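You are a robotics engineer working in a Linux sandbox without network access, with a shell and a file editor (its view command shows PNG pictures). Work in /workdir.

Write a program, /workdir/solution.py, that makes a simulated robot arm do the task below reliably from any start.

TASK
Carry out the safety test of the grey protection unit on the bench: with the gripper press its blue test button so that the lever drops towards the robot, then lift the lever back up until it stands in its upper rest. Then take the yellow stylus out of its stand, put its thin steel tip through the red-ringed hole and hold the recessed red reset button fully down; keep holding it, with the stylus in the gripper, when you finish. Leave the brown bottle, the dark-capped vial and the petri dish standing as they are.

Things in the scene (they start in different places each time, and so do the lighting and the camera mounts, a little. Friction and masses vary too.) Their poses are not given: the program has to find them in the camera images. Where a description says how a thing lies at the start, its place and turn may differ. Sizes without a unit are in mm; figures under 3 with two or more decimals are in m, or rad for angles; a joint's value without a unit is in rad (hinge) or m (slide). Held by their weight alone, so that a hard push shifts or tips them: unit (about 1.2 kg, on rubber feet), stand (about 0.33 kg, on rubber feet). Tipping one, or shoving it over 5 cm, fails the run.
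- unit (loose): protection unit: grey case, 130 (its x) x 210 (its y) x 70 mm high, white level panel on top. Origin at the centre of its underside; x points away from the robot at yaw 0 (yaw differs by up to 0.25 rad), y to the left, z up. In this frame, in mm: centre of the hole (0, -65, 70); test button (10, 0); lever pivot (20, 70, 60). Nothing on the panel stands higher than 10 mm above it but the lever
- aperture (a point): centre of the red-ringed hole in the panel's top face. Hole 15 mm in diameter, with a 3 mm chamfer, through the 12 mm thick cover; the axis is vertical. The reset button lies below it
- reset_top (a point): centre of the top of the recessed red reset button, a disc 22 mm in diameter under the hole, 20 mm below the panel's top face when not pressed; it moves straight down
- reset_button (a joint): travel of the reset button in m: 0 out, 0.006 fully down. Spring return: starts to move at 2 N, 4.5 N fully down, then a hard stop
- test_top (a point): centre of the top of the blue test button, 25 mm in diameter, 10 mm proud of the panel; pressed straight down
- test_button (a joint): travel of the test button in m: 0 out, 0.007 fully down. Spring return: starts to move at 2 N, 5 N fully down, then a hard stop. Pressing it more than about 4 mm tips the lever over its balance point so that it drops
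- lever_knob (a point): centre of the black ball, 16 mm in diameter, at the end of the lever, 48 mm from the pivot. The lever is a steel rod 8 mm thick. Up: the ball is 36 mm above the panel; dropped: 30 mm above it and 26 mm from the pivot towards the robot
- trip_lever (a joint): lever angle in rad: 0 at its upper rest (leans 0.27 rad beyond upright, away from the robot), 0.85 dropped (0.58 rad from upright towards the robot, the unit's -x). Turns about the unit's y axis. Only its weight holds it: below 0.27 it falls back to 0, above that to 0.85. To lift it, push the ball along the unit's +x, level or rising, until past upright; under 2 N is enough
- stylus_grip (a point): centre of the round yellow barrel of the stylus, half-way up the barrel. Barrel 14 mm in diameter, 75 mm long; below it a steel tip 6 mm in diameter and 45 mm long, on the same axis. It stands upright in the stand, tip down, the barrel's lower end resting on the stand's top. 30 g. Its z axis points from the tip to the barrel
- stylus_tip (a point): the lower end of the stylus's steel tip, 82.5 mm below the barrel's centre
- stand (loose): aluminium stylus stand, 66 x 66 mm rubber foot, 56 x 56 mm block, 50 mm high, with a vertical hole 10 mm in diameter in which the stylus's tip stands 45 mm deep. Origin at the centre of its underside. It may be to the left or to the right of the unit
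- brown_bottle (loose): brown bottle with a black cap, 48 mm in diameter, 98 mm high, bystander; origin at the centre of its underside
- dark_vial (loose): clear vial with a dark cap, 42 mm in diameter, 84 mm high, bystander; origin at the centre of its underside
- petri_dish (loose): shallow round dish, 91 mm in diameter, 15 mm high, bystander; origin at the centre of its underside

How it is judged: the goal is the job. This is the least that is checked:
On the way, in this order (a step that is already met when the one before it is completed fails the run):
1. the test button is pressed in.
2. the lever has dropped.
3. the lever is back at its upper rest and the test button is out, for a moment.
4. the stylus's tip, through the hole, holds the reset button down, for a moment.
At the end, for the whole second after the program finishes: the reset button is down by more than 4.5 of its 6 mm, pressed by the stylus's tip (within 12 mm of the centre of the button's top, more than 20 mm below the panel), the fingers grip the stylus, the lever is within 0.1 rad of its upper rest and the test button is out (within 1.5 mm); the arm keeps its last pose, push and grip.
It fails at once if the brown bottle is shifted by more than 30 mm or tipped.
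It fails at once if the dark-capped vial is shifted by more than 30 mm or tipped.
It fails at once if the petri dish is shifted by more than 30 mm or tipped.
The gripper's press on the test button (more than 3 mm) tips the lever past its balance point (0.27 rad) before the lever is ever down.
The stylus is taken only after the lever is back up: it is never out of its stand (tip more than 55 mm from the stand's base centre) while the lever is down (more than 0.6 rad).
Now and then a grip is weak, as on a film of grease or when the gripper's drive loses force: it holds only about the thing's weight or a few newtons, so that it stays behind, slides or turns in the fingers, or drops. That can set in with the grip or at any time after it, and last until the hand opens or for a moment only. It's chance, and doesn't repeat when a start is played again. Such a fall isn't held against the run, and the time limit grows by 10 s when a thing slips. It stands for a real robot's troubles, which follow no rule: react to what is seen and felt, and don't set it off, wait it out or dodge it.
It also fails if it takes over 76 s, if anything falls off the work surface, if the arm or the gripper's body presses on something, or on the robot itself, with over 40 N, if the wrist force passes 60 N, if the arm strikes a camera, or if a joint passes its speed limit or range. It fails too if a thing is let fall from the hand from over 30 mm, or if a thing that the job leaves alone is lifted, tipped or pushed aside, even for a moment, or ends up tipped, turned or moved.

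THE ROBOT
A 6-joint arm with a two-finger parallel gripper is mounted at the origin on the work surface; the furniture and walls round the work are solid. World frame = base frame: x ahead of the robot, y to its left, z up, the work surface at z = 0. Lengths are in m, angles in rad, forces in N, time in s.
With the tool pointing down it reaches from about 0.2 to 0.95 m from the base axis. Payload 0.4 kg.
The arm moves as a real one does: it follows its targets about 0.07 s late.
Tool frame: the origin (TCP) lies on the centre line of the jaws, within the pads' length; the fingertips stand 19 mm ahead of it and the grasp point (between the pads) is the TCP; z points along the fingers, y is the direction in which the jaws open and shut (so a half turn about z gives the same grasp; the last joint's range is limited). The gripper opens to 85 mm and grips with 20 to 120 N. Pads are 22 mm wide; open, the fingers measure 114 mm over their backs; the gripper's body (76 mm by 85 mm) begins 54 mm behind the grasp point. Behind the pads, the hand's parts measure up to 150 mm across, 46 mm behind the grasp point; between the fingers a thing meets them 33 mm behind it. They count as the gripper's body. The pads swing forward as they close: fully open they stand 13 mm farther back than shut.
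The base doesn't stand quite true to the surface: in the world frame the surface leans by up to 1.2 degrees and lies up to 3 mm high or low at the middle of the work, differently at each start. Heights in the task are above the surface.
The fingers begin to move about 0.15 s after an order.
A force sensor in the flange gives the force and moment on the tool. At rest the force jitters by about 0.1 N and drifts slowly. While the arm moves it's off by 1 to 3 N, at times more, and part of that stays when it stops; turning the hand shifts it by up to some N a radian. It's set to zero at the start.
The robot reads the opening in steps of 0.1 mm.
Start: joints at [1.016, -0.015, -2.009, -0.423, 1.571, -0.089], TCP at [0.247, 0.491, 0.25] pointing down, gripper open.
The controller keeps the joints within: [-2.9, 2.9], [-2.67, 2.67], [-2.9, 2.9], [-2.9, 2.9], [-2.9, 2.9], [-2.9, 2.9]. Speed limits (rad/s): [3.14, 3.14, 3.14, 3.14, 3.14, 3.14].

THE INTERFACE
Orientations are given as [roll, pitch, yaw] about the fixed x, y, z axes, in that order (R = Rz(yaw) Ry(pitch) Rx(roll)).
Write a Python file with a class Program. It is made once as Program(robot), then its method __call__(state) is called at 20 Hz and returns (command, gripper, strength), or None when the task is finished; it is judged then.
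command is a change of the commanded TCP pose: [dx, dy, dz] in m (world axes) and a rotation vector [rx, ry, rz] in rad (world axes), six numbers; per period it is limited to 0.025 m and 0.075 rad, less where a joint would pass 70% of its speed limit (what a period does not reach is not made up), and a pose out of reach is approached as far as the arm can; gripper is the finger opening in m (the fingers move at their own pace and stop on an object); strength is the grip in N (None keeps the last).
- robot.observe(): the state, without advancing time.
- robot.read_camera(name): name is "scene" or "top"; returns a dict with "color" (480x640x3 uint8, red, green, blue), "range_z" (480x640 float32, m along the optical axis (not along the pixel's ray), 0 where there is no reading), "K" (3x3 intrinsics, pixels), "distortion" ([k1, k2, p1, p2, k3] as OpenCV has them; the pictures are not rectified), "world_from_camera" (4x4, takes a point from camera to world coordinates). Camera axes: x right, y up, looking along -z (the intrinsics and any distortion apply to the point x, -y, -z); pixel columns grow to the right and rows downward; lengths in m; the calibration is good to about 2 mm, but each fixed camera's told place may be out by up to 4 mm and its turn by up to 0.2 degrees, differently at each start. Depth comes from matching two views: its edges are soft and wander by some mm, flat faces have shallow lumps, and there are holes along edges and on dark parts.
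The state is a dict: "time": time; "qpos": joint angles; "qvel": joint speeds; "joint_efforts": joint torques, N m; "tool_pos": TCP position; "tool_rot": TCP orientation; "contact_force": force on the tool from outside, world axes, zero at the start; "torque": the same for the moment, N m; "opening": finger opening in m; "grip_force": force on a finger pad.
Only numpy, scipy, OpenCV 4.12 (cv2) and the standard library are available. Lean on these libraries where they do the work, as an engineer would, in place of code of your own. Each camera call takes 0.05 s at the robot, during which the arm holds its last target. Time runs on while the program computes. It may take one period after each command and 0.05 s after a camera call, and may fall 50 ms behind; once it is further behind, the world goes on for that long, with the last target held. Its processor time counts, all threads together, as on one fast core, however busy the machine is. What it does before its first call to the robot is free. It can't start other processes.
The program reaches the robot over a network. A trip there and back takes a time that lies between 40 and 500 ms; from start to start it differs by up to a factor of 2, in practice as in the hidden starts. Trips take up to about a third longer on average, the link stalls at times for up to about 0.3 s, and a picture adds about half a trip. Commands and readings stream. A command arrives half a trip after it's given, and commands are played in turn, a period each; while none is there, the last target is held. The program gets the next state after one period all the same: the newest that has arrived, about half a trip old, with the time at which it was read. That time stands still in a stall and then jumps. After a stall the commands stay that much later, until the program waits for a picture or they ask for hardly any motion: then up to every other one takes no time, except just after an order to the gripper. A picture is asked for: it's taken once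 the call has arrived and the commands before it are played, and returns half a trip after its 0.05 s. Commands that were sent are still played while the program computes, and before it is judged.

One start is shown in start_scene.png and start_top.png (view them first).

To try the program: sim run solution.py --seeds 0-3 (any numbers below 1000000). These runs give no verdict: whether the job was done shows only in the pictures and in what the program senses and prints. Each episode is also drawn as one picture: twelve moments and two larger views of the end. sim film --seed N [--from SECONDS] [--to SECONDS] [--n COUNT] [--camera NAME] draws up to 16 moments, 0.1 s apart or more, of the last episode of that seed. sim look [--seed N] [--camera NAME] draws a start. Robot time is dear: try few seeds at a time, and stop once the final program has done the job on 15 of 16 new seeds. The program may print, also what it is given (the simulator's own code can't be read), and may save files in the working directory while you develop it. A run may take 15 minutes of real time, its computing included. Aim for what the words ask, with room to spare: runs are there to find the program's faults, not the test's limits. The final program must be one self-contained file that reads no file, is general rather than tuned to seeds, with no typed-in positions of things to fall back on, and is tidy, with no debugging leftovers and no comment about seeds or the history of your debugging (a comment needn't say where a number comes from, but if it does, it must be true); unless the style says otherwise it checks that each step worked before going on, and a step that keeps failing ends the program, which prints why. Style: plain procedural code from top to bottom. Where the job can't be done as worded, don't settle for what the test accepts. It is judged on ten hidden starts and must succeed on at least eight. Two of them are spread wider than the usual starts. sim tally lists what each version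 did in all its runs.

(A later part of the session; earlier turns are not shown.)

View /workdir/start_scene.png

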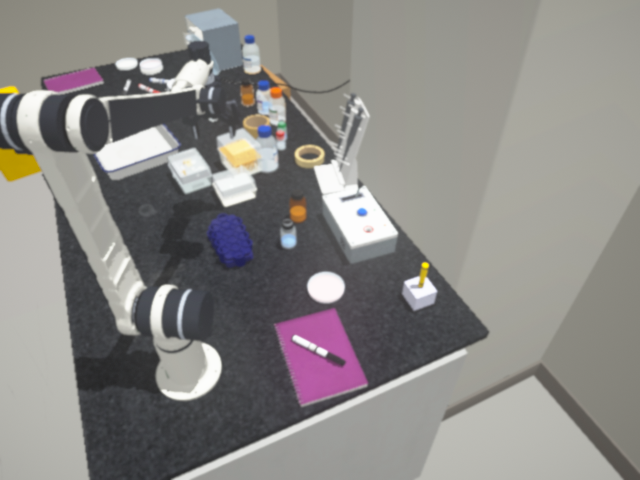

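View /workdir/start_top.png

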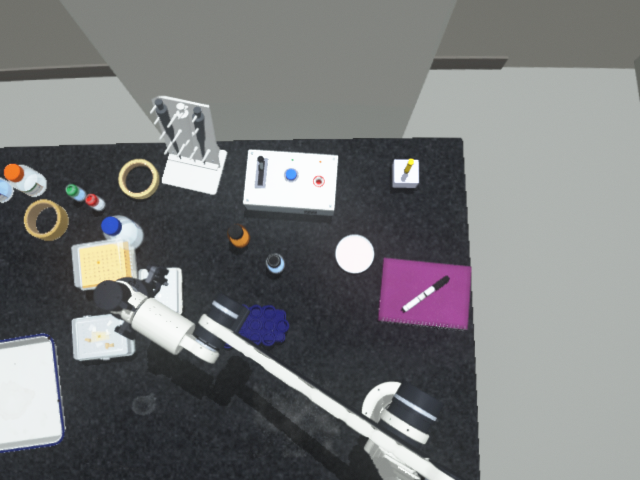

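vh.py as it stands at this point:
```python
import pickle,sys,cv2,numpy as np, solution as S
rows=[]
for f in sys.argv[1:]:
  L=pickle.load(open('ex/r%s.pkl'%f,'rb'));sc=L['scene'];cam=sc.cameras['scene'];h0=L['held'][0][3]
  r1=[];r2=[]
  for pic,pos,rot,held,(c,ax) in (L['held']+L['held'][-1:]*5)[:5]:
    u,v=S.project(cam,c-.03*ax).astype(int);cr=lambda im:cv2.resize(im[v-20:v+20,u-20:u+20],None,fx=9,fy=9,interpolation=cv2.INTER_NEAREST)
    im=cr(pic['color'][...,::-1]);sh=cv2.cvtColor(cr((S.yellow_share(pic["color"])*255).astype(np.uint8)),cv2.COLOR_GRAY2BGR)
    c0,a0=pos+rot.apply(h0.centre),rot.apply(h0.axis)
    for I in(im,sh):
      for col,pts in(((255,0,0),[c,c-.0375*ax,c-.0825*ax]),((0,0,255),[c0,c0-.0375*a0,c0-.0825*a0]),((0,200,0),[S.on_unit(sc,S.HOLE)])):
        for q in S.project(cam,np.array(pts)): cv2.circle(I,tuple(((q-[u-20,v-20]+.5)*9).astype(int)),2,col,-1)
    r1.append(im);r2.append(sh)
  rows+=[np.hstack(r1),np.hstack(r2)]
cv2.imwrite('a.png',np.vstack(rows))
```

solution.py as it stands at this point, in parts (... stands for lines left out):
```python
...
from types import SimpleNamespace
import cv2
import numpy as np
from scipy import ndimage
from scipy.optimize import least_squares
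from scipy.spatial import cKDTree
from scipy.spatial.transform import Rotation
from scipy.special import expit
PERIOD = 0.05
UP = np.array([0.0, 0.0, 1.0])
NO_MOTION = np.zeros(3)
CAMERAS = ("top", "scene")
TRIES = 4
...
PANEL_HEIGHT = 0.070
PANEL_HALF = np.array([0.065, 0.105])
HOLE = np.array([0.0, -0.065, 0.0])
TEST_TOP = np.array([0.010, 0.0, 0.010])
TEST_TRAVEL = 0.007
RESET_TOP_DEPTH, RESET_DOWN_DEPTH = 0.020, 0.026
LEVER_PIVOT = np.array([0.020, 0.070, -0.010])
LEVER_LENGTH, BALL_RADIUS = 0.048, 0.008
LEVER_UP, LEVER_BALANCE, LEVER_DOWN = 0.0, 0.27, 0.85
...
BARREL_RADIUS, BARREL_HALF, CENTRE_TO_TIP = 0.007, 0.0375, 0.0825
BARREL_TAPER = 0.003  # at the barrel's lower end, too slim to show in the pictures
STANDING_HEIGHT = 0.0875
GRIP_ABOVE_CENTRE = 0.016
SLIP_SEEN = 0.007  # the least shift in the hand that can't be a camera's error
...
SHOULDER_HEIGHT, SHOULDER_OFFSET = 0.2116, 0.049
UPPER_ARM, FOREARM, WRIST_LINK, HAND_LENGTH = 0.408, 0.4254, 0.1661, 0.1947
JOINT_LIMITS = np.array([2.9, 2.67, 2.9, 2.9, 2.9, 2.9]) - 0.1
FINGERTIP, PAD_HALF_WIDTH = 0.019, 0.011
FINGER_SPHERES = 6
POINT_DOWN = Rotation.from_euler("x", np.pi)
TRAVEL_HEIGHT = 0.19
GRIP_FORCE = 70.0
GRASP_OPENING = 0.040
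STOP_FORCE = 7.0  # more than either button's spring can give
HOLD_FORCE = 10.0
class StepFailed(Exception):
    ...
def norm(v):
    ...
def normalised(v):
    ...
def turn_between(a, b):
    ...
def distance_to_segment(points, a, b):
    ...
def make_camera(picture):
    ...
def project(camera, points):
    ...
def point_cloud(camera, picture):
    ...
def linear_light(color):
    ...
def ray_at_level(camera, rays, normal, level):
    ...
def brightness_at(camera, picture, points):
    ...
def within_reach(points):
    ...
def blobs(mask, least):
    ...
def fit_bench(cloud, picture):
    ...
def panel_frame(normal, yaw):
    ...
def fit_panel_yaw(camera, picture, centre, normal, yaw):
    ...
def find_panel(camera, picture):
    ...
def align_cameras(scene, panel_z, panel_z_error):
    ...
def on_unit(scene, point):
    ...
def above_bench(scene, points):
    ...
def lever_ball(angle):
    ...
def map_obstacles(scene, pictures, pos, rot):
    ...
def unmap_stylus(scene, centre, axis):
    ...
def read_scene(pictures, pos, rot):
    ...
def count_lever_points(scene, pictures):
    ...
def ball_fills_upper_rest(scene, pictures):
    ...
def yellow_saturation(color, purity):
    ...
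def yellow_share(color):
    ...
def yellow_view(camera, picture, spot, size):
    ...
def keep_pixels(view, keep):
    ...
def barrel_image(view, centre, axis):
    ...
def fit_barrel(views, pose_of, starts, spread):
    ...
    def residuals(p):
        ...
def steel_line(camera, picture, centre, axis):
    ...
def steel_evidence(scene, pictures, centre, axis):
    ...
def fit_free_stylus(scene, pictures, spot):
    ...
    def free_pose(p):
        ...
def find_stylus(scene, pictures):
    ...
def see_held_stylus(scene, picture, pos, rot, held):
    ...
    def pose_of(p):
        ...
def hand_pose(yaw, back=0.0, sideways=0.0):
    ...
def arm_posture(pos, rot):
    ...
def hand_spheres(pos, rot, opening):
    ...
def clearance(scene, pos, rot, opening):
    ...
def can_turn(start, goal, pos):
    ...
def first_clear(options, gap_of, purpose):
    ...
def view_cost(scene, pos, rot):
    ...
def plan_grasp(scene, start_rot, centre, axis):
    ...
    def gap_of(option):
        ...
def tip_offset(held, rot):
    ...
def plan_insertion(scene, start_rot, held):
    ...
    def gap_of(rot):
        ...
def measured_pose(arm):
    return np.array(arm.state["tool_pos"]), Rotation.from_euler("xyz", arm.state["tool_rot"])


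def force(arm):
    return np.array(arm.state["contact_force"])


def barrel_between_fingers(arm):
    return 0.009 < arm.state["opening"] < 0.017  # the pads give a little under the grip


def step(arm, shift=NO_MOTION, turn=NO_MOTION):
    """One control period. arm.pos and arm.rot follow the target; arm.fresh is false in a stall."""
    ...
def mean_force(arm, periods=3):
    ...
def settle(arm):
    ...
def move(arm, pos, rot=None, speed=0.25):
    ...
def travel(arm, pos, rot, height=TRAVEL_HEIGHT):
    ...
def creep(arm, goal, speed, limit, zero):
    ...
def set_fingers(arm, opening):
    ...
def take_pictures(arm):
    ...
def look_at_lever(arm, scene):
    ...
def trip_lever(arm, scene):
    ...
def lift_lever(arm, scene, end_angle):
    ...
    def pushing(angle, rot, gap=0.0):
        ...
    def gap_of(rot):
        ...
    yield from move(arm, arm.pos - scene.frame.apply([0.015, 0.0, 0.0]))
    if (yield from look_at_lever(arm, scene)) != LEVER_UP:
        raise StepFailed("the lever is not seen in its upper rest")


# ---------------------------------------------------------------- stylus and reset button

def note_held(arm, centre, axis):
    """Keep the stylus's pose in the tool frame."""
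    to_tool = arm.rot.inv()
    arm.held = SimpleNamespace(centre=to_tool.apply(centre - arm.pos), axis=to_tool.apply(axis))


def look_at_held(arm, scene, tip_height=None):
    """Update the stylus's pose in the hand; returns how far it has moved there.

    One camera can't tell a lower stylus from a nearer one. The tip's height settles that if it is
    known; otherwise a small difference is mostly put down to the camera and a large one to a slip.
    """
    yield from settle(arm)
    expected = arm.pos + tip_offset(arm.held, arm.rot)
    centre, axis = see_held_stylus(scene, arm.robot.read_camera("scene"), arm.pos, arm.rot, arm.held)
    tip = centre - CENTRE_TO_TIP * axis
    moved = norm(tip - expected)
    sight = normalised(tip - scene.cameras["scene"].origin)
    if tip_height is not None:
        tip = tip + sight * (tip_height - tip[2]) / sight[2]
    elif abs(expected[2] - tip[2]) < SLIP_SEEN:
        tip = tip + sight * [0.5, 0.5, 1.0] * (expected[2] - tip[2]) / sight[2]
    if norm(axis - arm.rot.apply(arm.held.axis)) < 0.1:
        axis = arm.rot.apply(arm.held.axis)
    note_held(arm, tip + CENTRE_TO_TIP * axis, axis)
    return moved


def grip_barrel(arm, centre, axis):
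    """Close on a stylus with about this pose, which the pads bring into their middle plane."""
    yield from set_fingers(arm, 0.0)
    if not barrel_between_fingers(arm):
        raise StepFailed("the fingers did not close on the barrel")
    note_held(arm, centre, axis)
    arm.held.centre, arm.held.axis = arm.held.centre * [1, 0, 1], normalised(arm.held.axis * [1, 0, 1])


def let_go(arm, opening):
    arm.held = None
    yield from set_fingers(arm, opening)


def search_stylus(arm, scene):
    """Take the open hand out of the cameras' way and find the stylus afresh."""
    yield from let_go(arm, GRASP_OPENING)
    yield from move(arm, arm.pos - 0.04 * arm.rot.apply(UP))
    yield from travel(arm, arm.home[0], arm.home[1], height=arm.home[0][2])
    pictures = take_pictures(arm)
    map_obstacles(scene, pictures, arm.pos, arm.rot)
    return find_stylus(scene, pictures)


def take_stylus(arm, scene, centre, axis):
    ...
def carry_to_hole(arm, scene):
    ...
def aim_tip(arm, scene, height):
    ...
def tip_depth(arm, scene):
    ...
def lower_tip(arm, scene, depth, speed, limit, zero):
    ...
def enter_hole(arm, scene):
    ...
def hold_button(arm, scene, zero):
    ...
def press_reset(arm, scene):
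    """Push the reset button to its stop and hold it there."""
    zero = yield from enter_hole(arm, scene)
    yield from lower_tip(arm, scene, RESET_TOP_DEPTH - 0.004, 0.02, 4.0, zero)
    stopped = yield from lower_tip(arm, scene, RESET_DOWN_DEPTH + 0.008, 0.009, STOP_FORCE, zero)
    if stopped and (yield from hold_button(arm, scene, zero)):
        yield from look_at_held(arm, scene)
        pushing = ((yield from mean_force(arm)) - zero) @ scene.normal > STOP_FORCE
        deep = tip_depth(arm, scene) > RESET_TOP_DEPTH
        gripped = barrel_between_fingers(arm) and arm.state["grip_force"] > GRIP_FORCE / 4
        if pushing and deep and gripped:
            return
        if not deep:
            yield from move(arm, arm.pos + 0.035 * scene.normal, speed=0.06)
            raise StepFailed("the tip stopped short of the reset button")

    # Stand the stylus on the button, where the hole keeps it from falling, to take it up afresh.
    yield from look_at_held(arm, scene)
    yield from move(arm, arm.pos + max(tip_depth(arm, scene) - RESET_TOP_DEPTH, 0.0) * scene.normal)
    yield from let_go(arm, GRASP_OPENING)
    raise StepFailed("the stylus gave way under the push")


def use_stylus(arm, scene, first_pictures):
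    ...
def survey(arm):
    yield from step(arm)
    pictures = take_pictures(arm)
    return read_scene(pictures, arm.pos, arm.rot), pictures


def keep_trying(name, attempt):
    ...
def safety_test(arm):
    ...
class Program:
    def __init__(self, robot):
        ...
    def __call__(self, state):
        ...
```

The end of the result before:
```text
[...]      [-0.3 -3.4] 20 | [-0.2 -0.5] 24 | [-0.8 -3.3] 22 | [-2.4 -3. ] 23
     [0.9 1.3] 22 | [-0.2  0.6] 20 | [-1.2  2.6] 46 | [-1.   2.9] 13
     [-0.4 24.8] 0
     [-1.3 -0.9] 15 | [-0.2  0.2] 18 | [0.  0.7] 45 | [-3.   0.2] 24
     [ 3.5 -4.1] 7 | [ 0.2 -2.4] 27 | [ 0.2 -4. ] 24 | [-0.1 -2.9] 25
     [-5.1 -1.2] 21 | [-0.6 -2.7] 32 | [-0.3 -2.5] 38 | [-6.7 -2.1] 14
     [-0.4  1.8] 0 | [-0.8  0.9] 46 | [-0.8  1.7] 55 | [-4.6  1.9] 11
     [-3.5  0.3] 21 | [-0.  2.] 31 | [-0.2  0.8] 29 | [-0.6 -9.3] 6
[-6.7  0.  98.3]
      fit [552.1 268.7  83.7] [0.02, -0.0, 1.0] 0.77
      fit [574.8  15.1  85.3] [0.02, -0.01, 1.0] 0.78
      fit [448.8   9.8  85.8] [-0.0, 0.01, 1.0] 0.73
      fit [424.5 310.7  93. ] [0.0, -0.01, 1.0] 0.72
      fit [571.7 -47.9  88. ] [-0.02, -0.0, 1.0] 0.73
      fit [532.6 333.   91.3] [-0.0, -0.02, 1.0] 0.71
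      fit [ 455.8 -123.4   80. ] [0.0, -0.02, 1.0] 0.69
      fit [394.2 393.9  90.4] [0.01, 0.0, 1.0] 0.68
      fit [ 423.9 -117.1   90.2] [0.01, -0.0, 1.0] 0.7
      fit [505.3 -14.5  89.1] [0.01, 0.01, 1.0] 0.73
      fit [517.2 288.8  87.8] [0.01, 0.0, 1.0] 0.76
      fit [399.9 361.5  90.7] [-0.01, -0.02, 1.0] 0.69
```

```bash
cd /workdir; python3 - <<'E'
s=open('solution.py').read()
def R(a,b):
    global s
    assert s.count(a)==1,(a,s.count(a)); s=s.replace(a,b)
def B(a,b,new):
    global s
    i=s.index(a);j=s.index(b,i);s=s[:i]+new+s[j:]
B("def note_held","def look_at_held",'''def note_held(arm, centre, axis, height_known):
    """Keep the stylus's pose in the tool frame. Its height there is known if it came from the stand."""
    to_tool = arm.rot.inv()
    arm.held = SimpleNamespace(centre=to_tool.apply(centre - arm.pos), axis=to_tool.apply(axis),
                               height_known=height_known)


''')
R('''    if tip_height is not None:
        tip = tip + sight * (tip_height - tip[2]) / sight[2]
    elif abs(expected[2] - tip[2]) < SLIP_SEEN:
''','''    height_known = arm.held.height_known and abs(expected[2] - tip[2]) < SLIP_SEEN
    if tip_height is not None:
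        tip, height_known = tip + sight * (tip_height - tip[2]) / sight[2], True
    elif height_known:
''')
R("note_held(arm, tip + CENTRE_TO_TIP * axis, axis)","note_held(arm, tip + CENTRE_TO_TIP * axis, axis, height_known)")
B("def grip_barrel","def let_go",'''def grip_barrel(arm, centre, axis):
    """Close on a stylus with about this pose, which the pads bring into their middle plane."""
    for _ in range(2):
        yield from set_fingers(arm, 0.0)
        if firm_grip(arm):
            note_held(arm, centre, axis, height_known=axis[2] > 0.999)
            arm.held.centre[1] = 0.0
            arm.held.axis = normalised(arm.held.axis * [1, 0, 1])
            return
        yield from set_fingers(arm, GRASP_OPENING)
    raise StepFailed("the fingers did not get a firm grip on the barrel")


''')
B("def barrel_between_fingers","def step(",'''def firm_grip(arm):
    """Whether the fingers press on something as thick as the barrel, less what the pads give."""
    return 0.009 < arm.state["opening"] < 0.017 and arm.state["grip_force"] > GRIP_FORCE / 4


''')
R('''        gripped = barrel_between_fingers(arm) and arm.state["grip_force"] > GRIP_FORCE / 4
        if pushing and deep and gripped:''','''        if pushing and deep and firm_grip(arm):''')
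R('''    pictures = take_pictures(arm)
    map_obstacles(scene, pictures, arm.pos, arm.rot)
    return find_stylus(scene, pictures)
''','''    centre, axis = find_stylus(scene, take_pictures(arm))
    for _ in range(15):
        earlier, pictures = centre, take_pictures(arm)
        centre, axis = find_stylus(scene, pictures)
        if norm((centre - earlier)[:2]) < 0.0012:
            map_obstacles(scene, pictures, arm.pos, arm.rot)
            return centre, axis
    raise StepFailed("the stylus does not come to rest")
''')
R("find the stylus afresh.","find the stylus afresh, once it is at rest.")
open('solution.py','w').write(s)
E
cat > drop.py <<'E'

D=dict(n=0,d=None)
def FAULT(arm,o):
    if arm.held is not None and D['n']==0:
        sc=LOG['scene'];dist=norm((arm.pos-on_unit(sc,HOLE))[:2])
        if D['d'] is None: D['d']=dist*(0.1+0.8*((sc.panel[0]*37+sc.panel[1]*23)%1))
        if dist<D['d']: D['n']=1; say('DROP at',arm.pos*1000)
    if 0<D['n']<7:
        D['n']+=1; return o[0],0.022,o[2]
    return o
E
cat solution.py tail.py drop.py > devdrop.py; sim run devdrop.py --seeds 12,14,20,21 | grep -v -e panel -e ball -e printed -e lever\ 0
```

```text
seed 12: ran (63.7 s, 1.19 s of it while the program computed)
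  peaks (forces smoothed over 0.04 s; joint_speed as a share of its limit): {'wrist_N': 8.56, 'joint_speed': 0.49}
      6.5 creep True left 11.4 F [-1.5 -0.5  7.6]
     15.9 stylus [443.1 330.1  88.1] [-0.01, 0.01, 1.0] ov 0.73
     15.9 grasp [-0.26, -0.01, -0.02] clear 132
     21.1 gripped 11.2 tip [-0.2  0.  98.7] dF [-0.1 -0.1  0.6]
     21.8 held moved 1.1 raw tip [-1.1  0.  99.3] ov 0.80 depth 40.3 grip 68
     22.3 insert [-0.61, 0.0, -0.02]
     23.5 DROP at [504.5 127.9 207.7]
    pressing reset, try 1: the stylus slipped out of the fingers
     28.0 stylus [532.1  -8.5  84.5] [0.24, -0.97, 0.02] ov 0.82
     28.0 stylus [532.1  -8.5  84.5] [0.24, -0.97, 0.03] ov 0.82
     28.0 grasp [1.81, -0.0, -0.74] clear 51
    pressing reset, try 2: the fingers did not get a firm grip on the barrel
     40.9 stylus [531.4  -8.1  84.6] [0.21, -0.98, 0.02] ov 0.83
     40.9 stylus [531.4  -8.2  84.6] [0.22, -0.98, 0.02] ov 0.83
     40.9 grasp [1.79, 0.0, -0.75] clear 52
    pressing reset, try 3: the fingers did not get a firm grip on the barrel
     53.8 stylus [530.8  -8.1  84.7] [0.2, -0.98, 0.03] ov 0.83
     53.8 stylus [530.8  -8.1  84.8] [0.2, -0.98, 0.03] ov 0.83
     53.8 grasp [1.77, 0.0, -0.74] clear 52
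    pressing reset, try 4: the fingers did not get a firm grip on the barrel
    stopped: pressing reset failed 4 times
     62.1 end 1793 lever pts [50  0]
seed 14: ran (53.98 s, 0.53 s of it while the program computed)
  peaks (forces smoothed over 0.04 s; joint_speed as a share of its limit): {'wrist_N': 10.15, 'joint_speed': 0.28}
      6.2 creep True left 8.4 F [-2.9 -1.1  7.8]
     15.8 stylus [462.6 -34.7  89.7] [-0.01, 0.01, 1.0] ov 0.73
     15.8 grasp [-0.52, -0.0, -0.01] clear 76
     20.9 gripped 11.2 tip [-0.1  0.  98.4] dF [-0.8 -0.3  1.1]
     21.6 held moved 5.4 raw tip [ 3.3  0.  94.2] ov 0.83 depth 40.2 grip 68
     22.1 insert [-0.52, -0.0, -0.01]
     23.0 DROP at [491.8  36.  201.5]
     24.0 held moved 38.6 raw tip [  4.7   0.  136.9] ov 0.82 depth 6.6 grip 68
     24.8 held moved 2.7 raw tip [  2.4  -0.  138.5] ov 0.82 depth -7.5 grip 68
     27.3 creep True left 8.0 F [1.9 0.2 4.1]
     27.5 creep True left 25.6 F [1.9 0.4 7.2]
     29.5 hold True F [1.3 0.  8.1] depth 8.8
     29.8 held moved 2.1 raw tip [  1.   -0.  140.1] ov 0.83 depth 10.2 grip 69
    pressing reset, try 1: the tip stopped short of the reset button
     30.7 insert [-0.52, -0.0, 0.16]
     31.4 held moved 3.1 raw tip [  3.2   0.  137.9] ov 0.82 depth -31.0 grip 68
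     32.2 held moved 0.8 raw tip [  3.3   0.  138.6] ov 0.82 depth -9.5 grip 68
     34.7 creep True left 7.4 F [ 1.  -0.8  5.9]
     34.9 creep True left 25.1 F [ 1.  -0.2  7.4]
     36.5 hold True F [ 0.9 -0.4  8.2] depth 9.3
     36.8 held moved 3.0 raw tip [  0.4  -0.  139.3] ov 0.83 depth 9.5 grip 69
    pressing reset, try 2: the tip stopped short of the reset button
     37.7 insert [-0.52, -0.0, 0.05]
     38.6 held moved 2.7 raw tip [  2.7  -0.  137.9] ov 0.85 depth -29.0 grip 68
     39.3 held moved 2.1 raw tip [  4.8  -0.  137.8] ov 0.83 depth -9.4 grip 68
     41.7 creep True left 8.1 F [-0.7  0.4  5.2]
     41.8 creep True left 25.8 F [-0.4  0.5  7.4]
     43.5 hold True F [-0.6  0.3  8.3] depth 8.5
     43.8 held moved 7.9 raw tip [ -3.  -0. 139.] ov 0.84 depth 9.2 grip 69
    pressing reset, try 3: the tip stopped short of the reset button
     44.7 insert [-0.52, -0.0, 0.05]
     45.5 held moved 5.6 raw tip [  2.5   0.  138. ] ov 0.84 depth -28.6 grip 68
     46.2 held moved 2.4 raw tip [  0.2  -0.  138.8] ov 0.85 depth -9.1 grip 68
     48.7 creep True left 7.5 F [-0.1  0.2  6. ]
     48.8 creep True left 25.2 F [0.4 0.4 7.7]
     51.2 hold True F [-0.1  0.3  8.2] depth 9.1
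     51.4 held moved 7.2 raw tip [  7.4   0.  138.6] ov 0.84 depth 9.4 grip 69
    pressing reset, try 4: the tip stopped short of the reset button
    stopped: pressing reset failed 4 times
     52.3 end 1795 lever pts [39  0]
seed 20: ran (40.64 s, 0.74 s of it while the program computed)
  peaks (forces smoothed over 0.04 s; joint_speed as a share of its limit): {'wrist_N': 10.75, 'joint_speed': 0.39}
      6.5 creep True left 7.1 F [-3.3 -0.   7.6]
     15.8 stylus [509.1 -73.3  93.3] [-0.01, 0.01, 1.0] ov 0.78
     15.8 grasp [-0.79, -0.0, -0.02] clear 79
     20.8 gripped 11.2 tip [-0.6  0.  98.6] dF [ 0.3 -0.4  0.9]
     21.5 held moved 7.5 raw tip [ -7.6   0.  101. ] ov 0.82 depth 40.2 grip 68
     22.0 insert [-0.61, -0.01, -0.14]
     22.8 DROP at [480.2  -9.9 201.7]
    pressing reset, try 1: the stylus slipped out of the fingers
     26.9 stylus [415.4 -16.2  12.4] [-0.05, 1.0, 0.03] ov 0.85
     26.9 stylus [415.4 -16.2  12.4] [-0.05, 1.0, 0.04] ov 0.85
     26.9 grasp [1.62, 0.0, 0.13] clear 6
     33.5 gripped 9.6 tip [-96.7   0.   29.8] dF [-0.1  0.6  3.2]
     33.9 insert [1.63, -0.01, -1.38]
    pressing reset, try 2: the stylus is not seen in the hand
     37.4 insert [1.63, -0.01, -1.38]
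    pressing reset, try 3: the stylus is not seen in the hand
     38.2 insert [1.63, -0.01, -1.38]
    pressing reset, try 4: the stylus is not seen in the hand
    stopped: pressing reset failed 4 times
     39.0 end 1794 lever pts [26  0]
seed 21: ran (31.77 s, 0.94 s of it while the program computed)
  peaks (forces smoothed over 0.04 s; joint_speed as a share of its limit): {'wrist_N': 9.2, 'joint_speed': 0.26}
      6.8 creep True left 4.5 F [-3.3 -1.6  7.3]
     15.8 stylus [ 610.4 -134.5   88.4] [0.02, 0.01, 1.0] ov 0.68
     15.8 grasp [-0.79, -0.02, 0.01] clear 38
     20.9 gripped 11.2 tip [-0.7  0.  99. ] dF [-2.1 -1.2  2.5]
     21.6 held moved 5.5 raw tip [-2.8 -0.  93.9] ov 0.75 depth 40.5 grip 68
     22.1 insert [-0.61, -0.01, 0.01]
     23.5 DROP at [505.   75.9 208. ]
    pressing reset, try 1: the stylus is not seen in the hand
     24.2 insert [-0.61, -0.01, 0.01]
    pressing reset, try 2: the stylus slipped out of the fingers
     27.7 stylus [373.9 164.8  10.9] [0.96, -0.27, -0.02] ov 0.83
     27.7 stylus [373.8 164.8  10.9] [0.96, -0.27, -0.03] ov 0.83
    pressing reset, try 3: there is no room for the hand to take the stylus
     29.5 stylus [373.9 164.8  10.9] [0.96, -0.27, -0.02] ov 0.83
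     29.5 stylus [373.8 164.8  11. ] [0.96, -0.27, -0.03] ov 0.83
    pressing reset, try 4: there is no room for the hand to take the stylus
    stopped: pressing reset failed 4 times
     29.5 end 1796 lever pts [42  0]
seed 12 drawn, picture: /workdir/pics/film_34_12.png
seed 14 drawn, picture: /workdir/pics/film_34_14.png
seed 20 drawn, picture: /workdir/pics/film_34_20.png
seed 21 drawn, picture: /workdir/pics/film_34_21.png
4 run
```

View /workdir/pics/film_34_12.png

View /workdir/pics/film_34_20.png

View /workdir/pics/film_34_21.png

```bash
cd /workdir; python3 - <<'E'
import pickle,numpy as np
np.set_printoptions(precision=1,suppress=True,linewidth=200)
L=pickle.load(open('ex/r1793.pkl','rb'));print(L['scene'].panel*1000)
for s,p,o in L['st']:
    if 31.5<s['time']<35: print(s['time'],s['tool_pos']*1000,o,s['opening'],round(s['grip_force']),s['contact_force'])
E
python3 vh.py 1795
```

View /workdir/a.png

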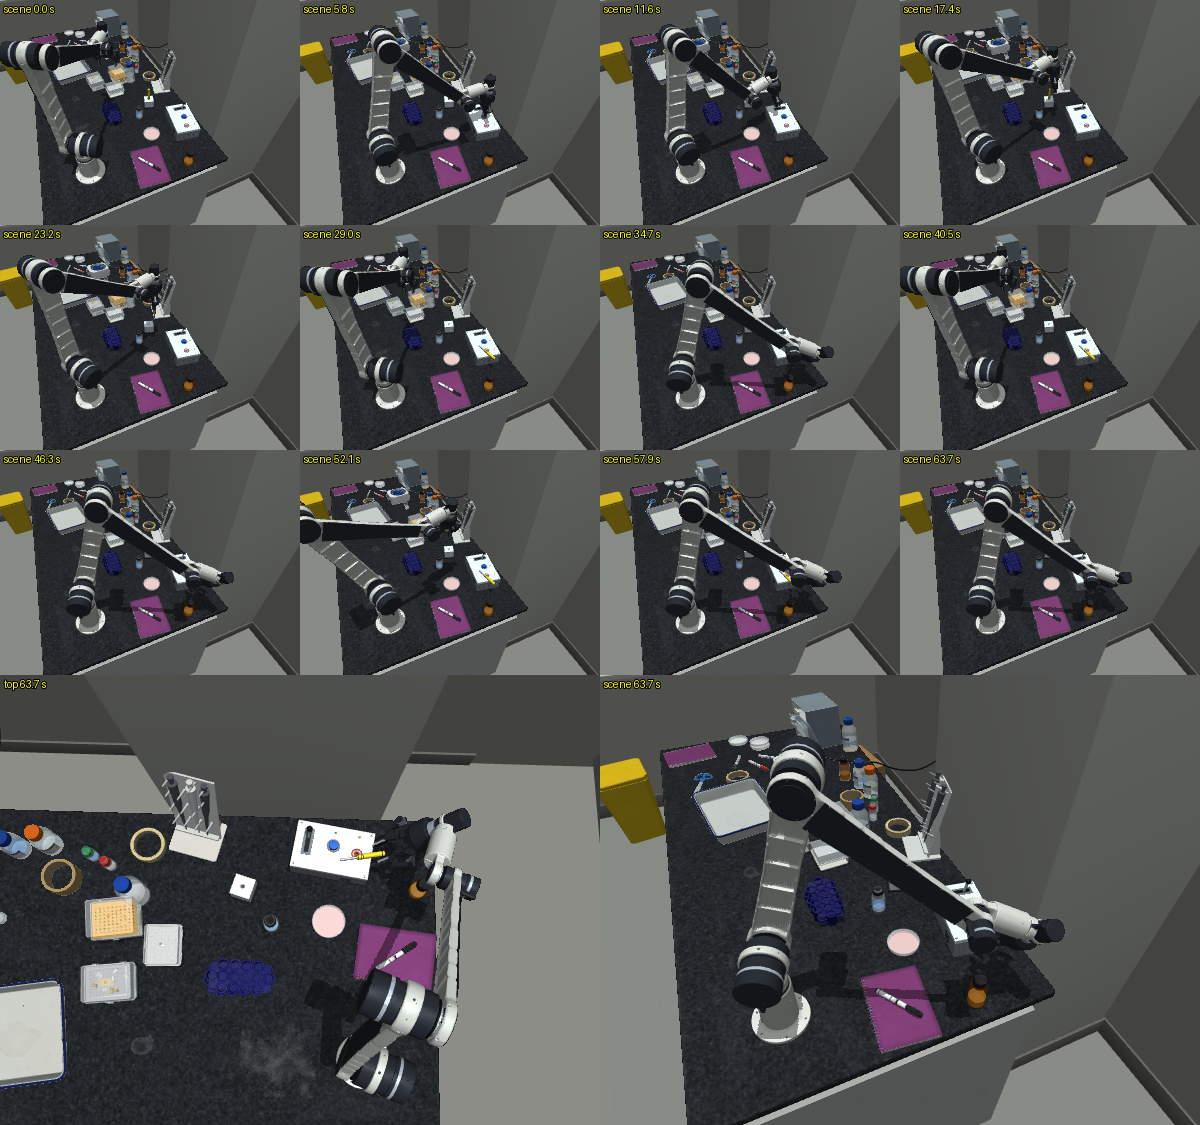

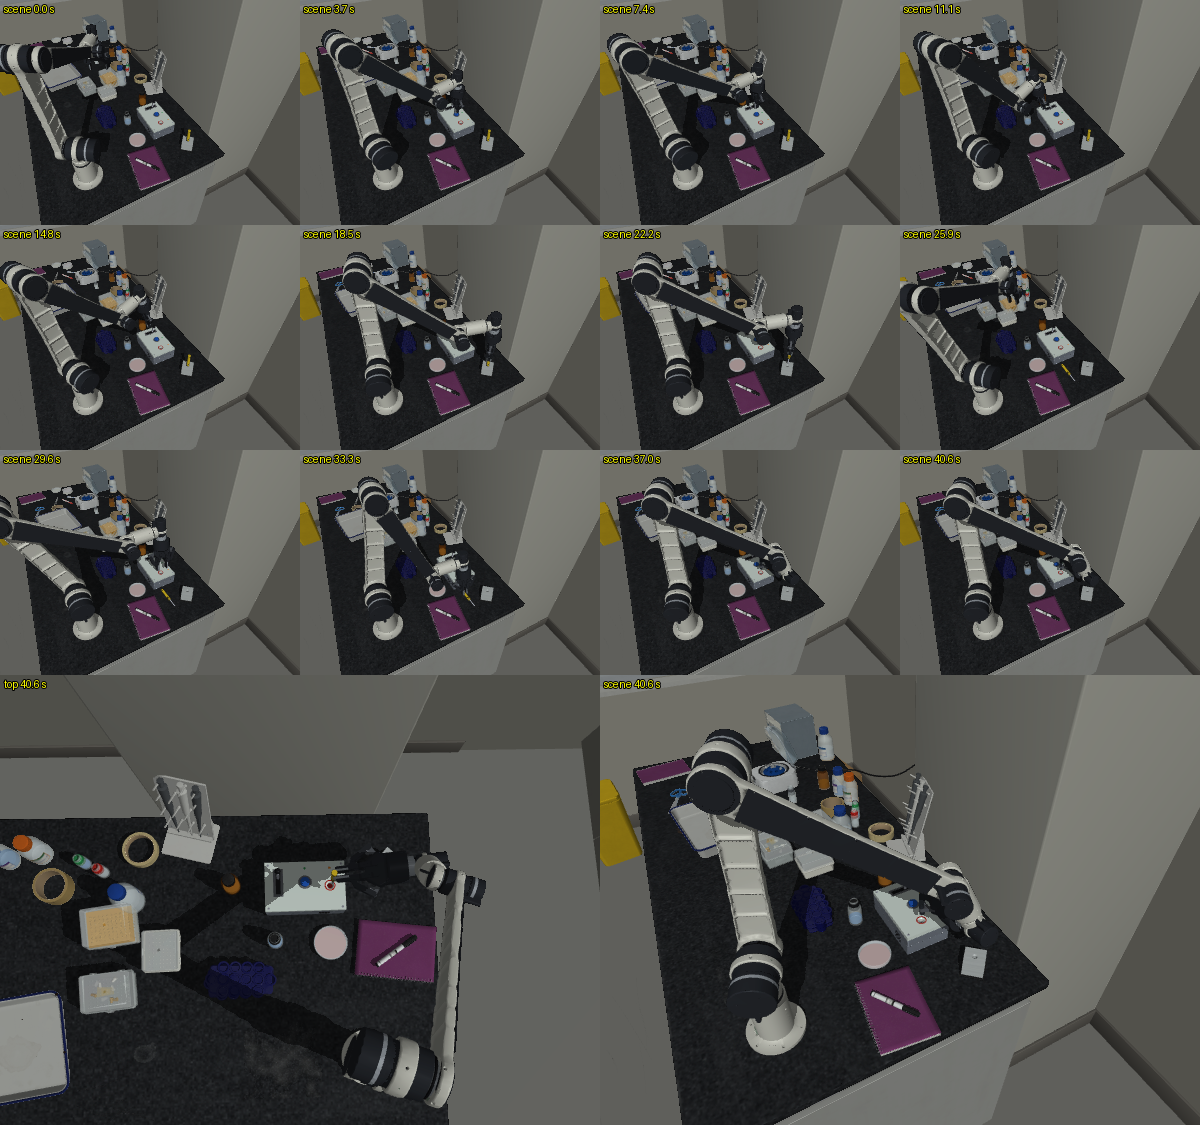

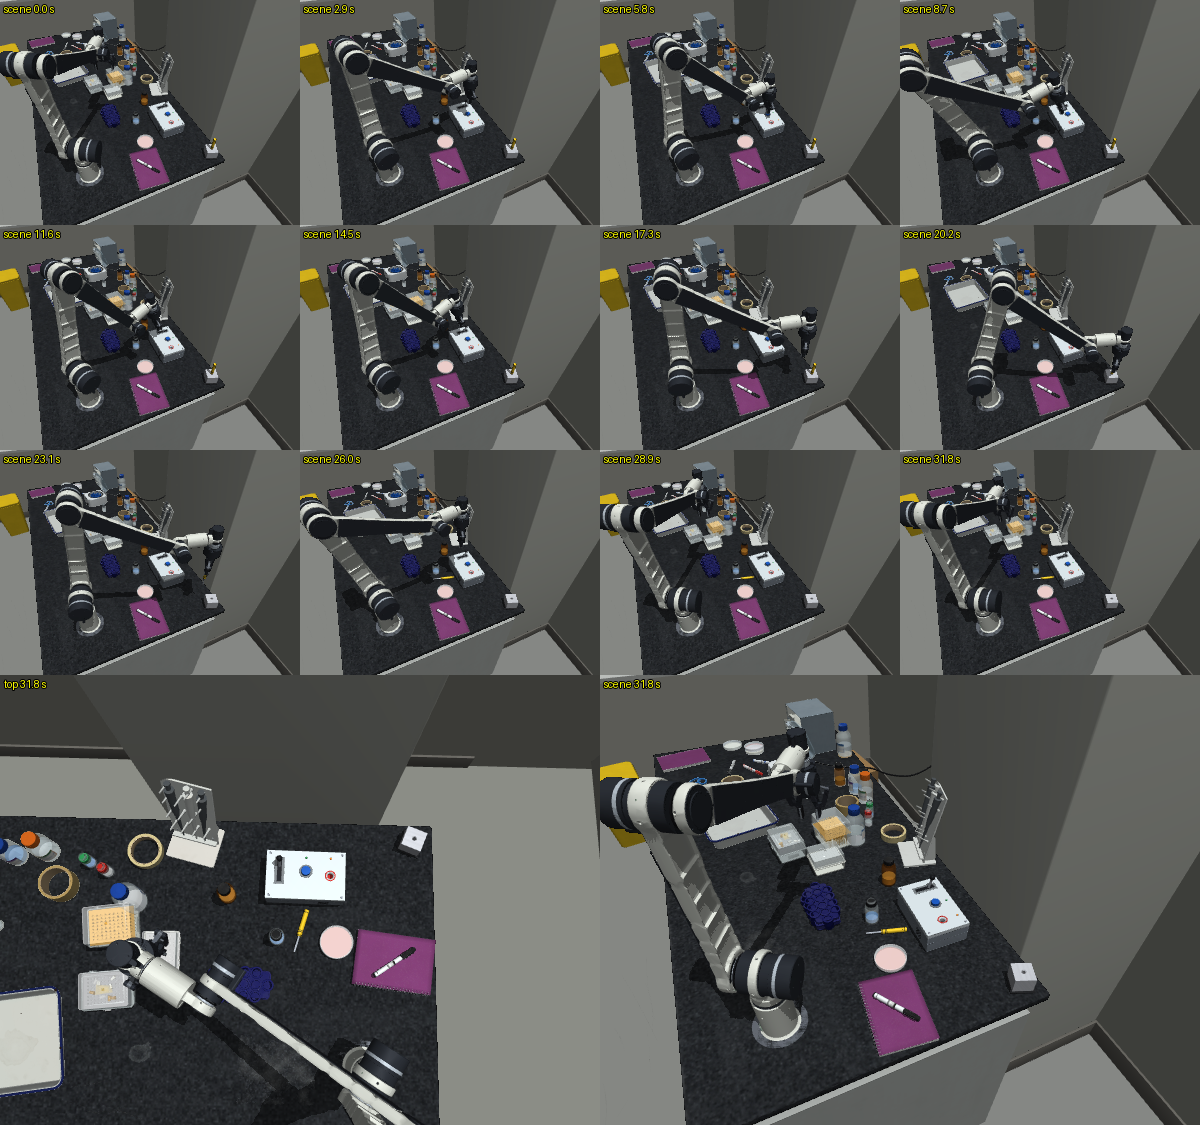

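```text
[545.9  91.4  74.3]
31.6167 [545.1 -69.1 190. ] 0.04 0.04 0 [-0.9  0.1 -0.3]
31.6667 [545.1 -69.1 190. ] 0.04 0.04 0 [-0.9  0.1 -0.2]
31.7167 [545.2 -69.  189.9] 0.04 0.04 0 [-0.7 -0.2  0. ]
31.7667 [545.6 -69.2 189. ] 0.04 0.04 0 [-0.8  0.1  0.2]
31.8167 [547.1 -69.7 187.1] 0.04 0.04 0 [ 0.6 -0.8  1.2]
31.8667 [547.8 -69.9 182.5] 0.04 0.04 0 [0.2 0.4 1.4]
31.9167 [547.7 -69.8 175.8] 0.04 0.04 0 [-0.1 -2.2  0.6]
31.9667 [547.6 -69.7 168.3] 0.04 0.04 0 [-0.6 -0.4 -0.1]
32.0083 [547.7 -69.7 162. ] 0.04 0.04 0 [-0.7 -1.  -0.1]
32.0667 [547.8 -69.7 153.6] 0.04 0.04 0 [-0.5  0.4  0.9]
32.1083 [547.9 -69.6 148.1] 0.04 0.04 0 [-0.2 -0.  -0. ]
32.1667 [547.9 -69.5 141.8] 0.04 0.04 0 [ 0.  -0.8  0. ]
32.2167 [547.7 -69.4 138.1] 0.04 0.04 0 [-0.8 -0.9 -0.3]
32.2667 [547.6 -69.3 136.4] 0.04 0.04 0 [-0.6 -0.7  0.4]
32.3167 [547.8 -69.1 135.7] 0.04 0.04 0 [-0.4 -1.2  0.5]
32.3667 [547.7 -67.9 134.2] 0.04 0.04 0 [-0.5 -1.6  0.3]
32.4167 [547.1 -65.5 131.5] 0.04 0.04 0 [-0.5 -0.1  0.6]
32.4667 [546.1 -62.3 127.9] 0.04 0.04 0 [-0.2 -0.8 -0.5]
32.5167 [545.  -58.7 123.9] 0.04 0.04 0 [ 0.5 -0.9 -1.4]
32.5667 [543.9 -54.9 119.7] 0.04 0.04 0 [ 0.2  0.2 -0.4]
32.5833 [543.5 -53.7 118.3] 0.04 0.04 0 [-0.2  0.6  0. ]
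32.5833 [543.5 -53.7 118.3] 0.04 0.04 0 [-0.2  0.6  0. ]
32.5833 [543.5 -53.7 118.3] 0.04 0.04 0 [-0.2  0.6  0. ]
32.7667 [541.1 -42.9 108.8] 0.04 0.04 0 [-0.8  1.9 -0.8]
33.05 [541.1 -42.4 106.8] 0.04 0.04 0 [-0.6 -1.  -0.2]
33.1 [541.1 -42.3 106.8] 0.04 0.04 0 [-0.3 -0.8 -0.1]
33.15 [541.1 -42.4 106.8] 0.04 0.04 0 [-0.4 -0.7 -0.2]
33.1917 [541.1 -42.6 106.8] 0.04 0.04 0 [-0.2 -0.9 -0.3]
33.25 [541.  -43.  106.8] 0.04 0.04 0 [-0.7 -0.7 -0.3]
33.3 [541.1 -43.6 106.8] 0.04 0.04 0 [-0.6 -0.4 -0.3]
33.3417 [541.  -43.9 106.5] 0.04 0.04 0 [-0.7 -1.3 -0.5]
33.4 [540.8 -43.1 105.8] 0.04 0.04 0 [-0.4  0.  -0.2]
33.45 [540.5 -42.7 105.1] 0.04 0.04 0 [-0.6 -0.2  0.3]
33.5 [540.3 -42.4 104.5] 0.04 0.04 0 [-0.7 -0.7 -0. ]
33.55 [540.1 -41.8 103.8] 0.04 0.04 0 [-0.4 -0.6 -0.4]
33.6 [540.  -41.2 103.2] 0.04 0.04 0 [-0.2  0.  -0.7]
33.65 [539.8 -40.6 102.6] 0.04 0.04 0 [ 0.  -0.2 -0.3]
33.7 [539.6 -40.1 102. ] 0.04 0.04 0 [-0.1 -0.1 -0.4]
33.75 [539.5 -39.5 101.4] 0.04 0.04 0 [ 0.5 -0.2 -0. ]
33.8 [539.3 -39.  100.9] 0.04 0.04 0 [ 0.6 -0.9  0.2]
33.85 [539.2 -38.5 100.3] 0.04 0.04 0 [ 0.5 -0.8  0.5]
33.9 [539.  -38.   99.7] 0.04 0.04 0 [ 0.2 -0.7  0.3]
33.9417 [538.9 -37.7  99.4] 0.04 0.04 0 [ 0.  -0.6  0.2]
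34.0 [538.8 -37.6  99.2] 0.04 0.04 0 [-0.1 -0.3  0.3]
34.1667 [538.9 -37.6  99.3] 0.0 0.04 0 [ 0.1 -0.4  0.2]
34.2167 [538.9 -37.6  99.3] 0.0 0.04 0 [ 0.2 -0.5  0.3]
34.2667 [538.9 -37.6  99.3] 0.0 0.04 0 [-0.  -0.5  0.2]
34.3167 [538.9 -37.6  99.3] 0.0 0.04 0 [-0.1 -0.5  0.3]
34.3667 [538.9 -37.6  99.3] 0.0 0.0395 0 [ 0.1 -0.3  0.3]
34.4167 [538.9 -37.6  99.3] 0.0 0.032875 0 [-0.3 -0.4  0.1]
34.4667 [538.9 -37.6  99.3] 0.0 0.025500000000000002 0 [ 0.  -0.6  0.3]
34.5167 [538.9 -37.6  99.3] 0.0 0.018000000000000002 0 [-0.1 -0.5  0.2]
34.5667 [538.9 -37.6  99.3] 0.0 0.010750000000000001 35 [ 0.2 -0.4  0.3]
34.6167 [539.  -37.6  99.3] 0.0 0.008875000000000001 68 [-0.  -0.8  0.9]
34.6583 [539.  -37.6  99.3] 0.0 0.008875000000000001 68 [-0.2 -0.8  1. ]
34.7083 [539.  -37.6  99.3] 0.0 0.008875000000000001 68 [ 0.1 -0.9  0.9]
34.7667 [539.  -37.6  99.3] 0.0 0.008875000000000001 68 [-0.1 -0.8  0.9]
34.8167 [539.  -37.6  99.3] 0.0 0.008875000000000001 68 [-0.2 -0.7  1. ]
34.8667 [539.  -37.6  99.3] 0.0 0.008875000000000001 68 [ 0.1 -0.9  0.6]
34.9167 [539.  -37.6  99.3] 0.04 0.008875000000000001 68 [-0.  -0.8  0.8]
34.9667 [539.  -37.6  99.3] 0.04 0.008875000000000001 68 [-0.2 -0.8  1. ]
```

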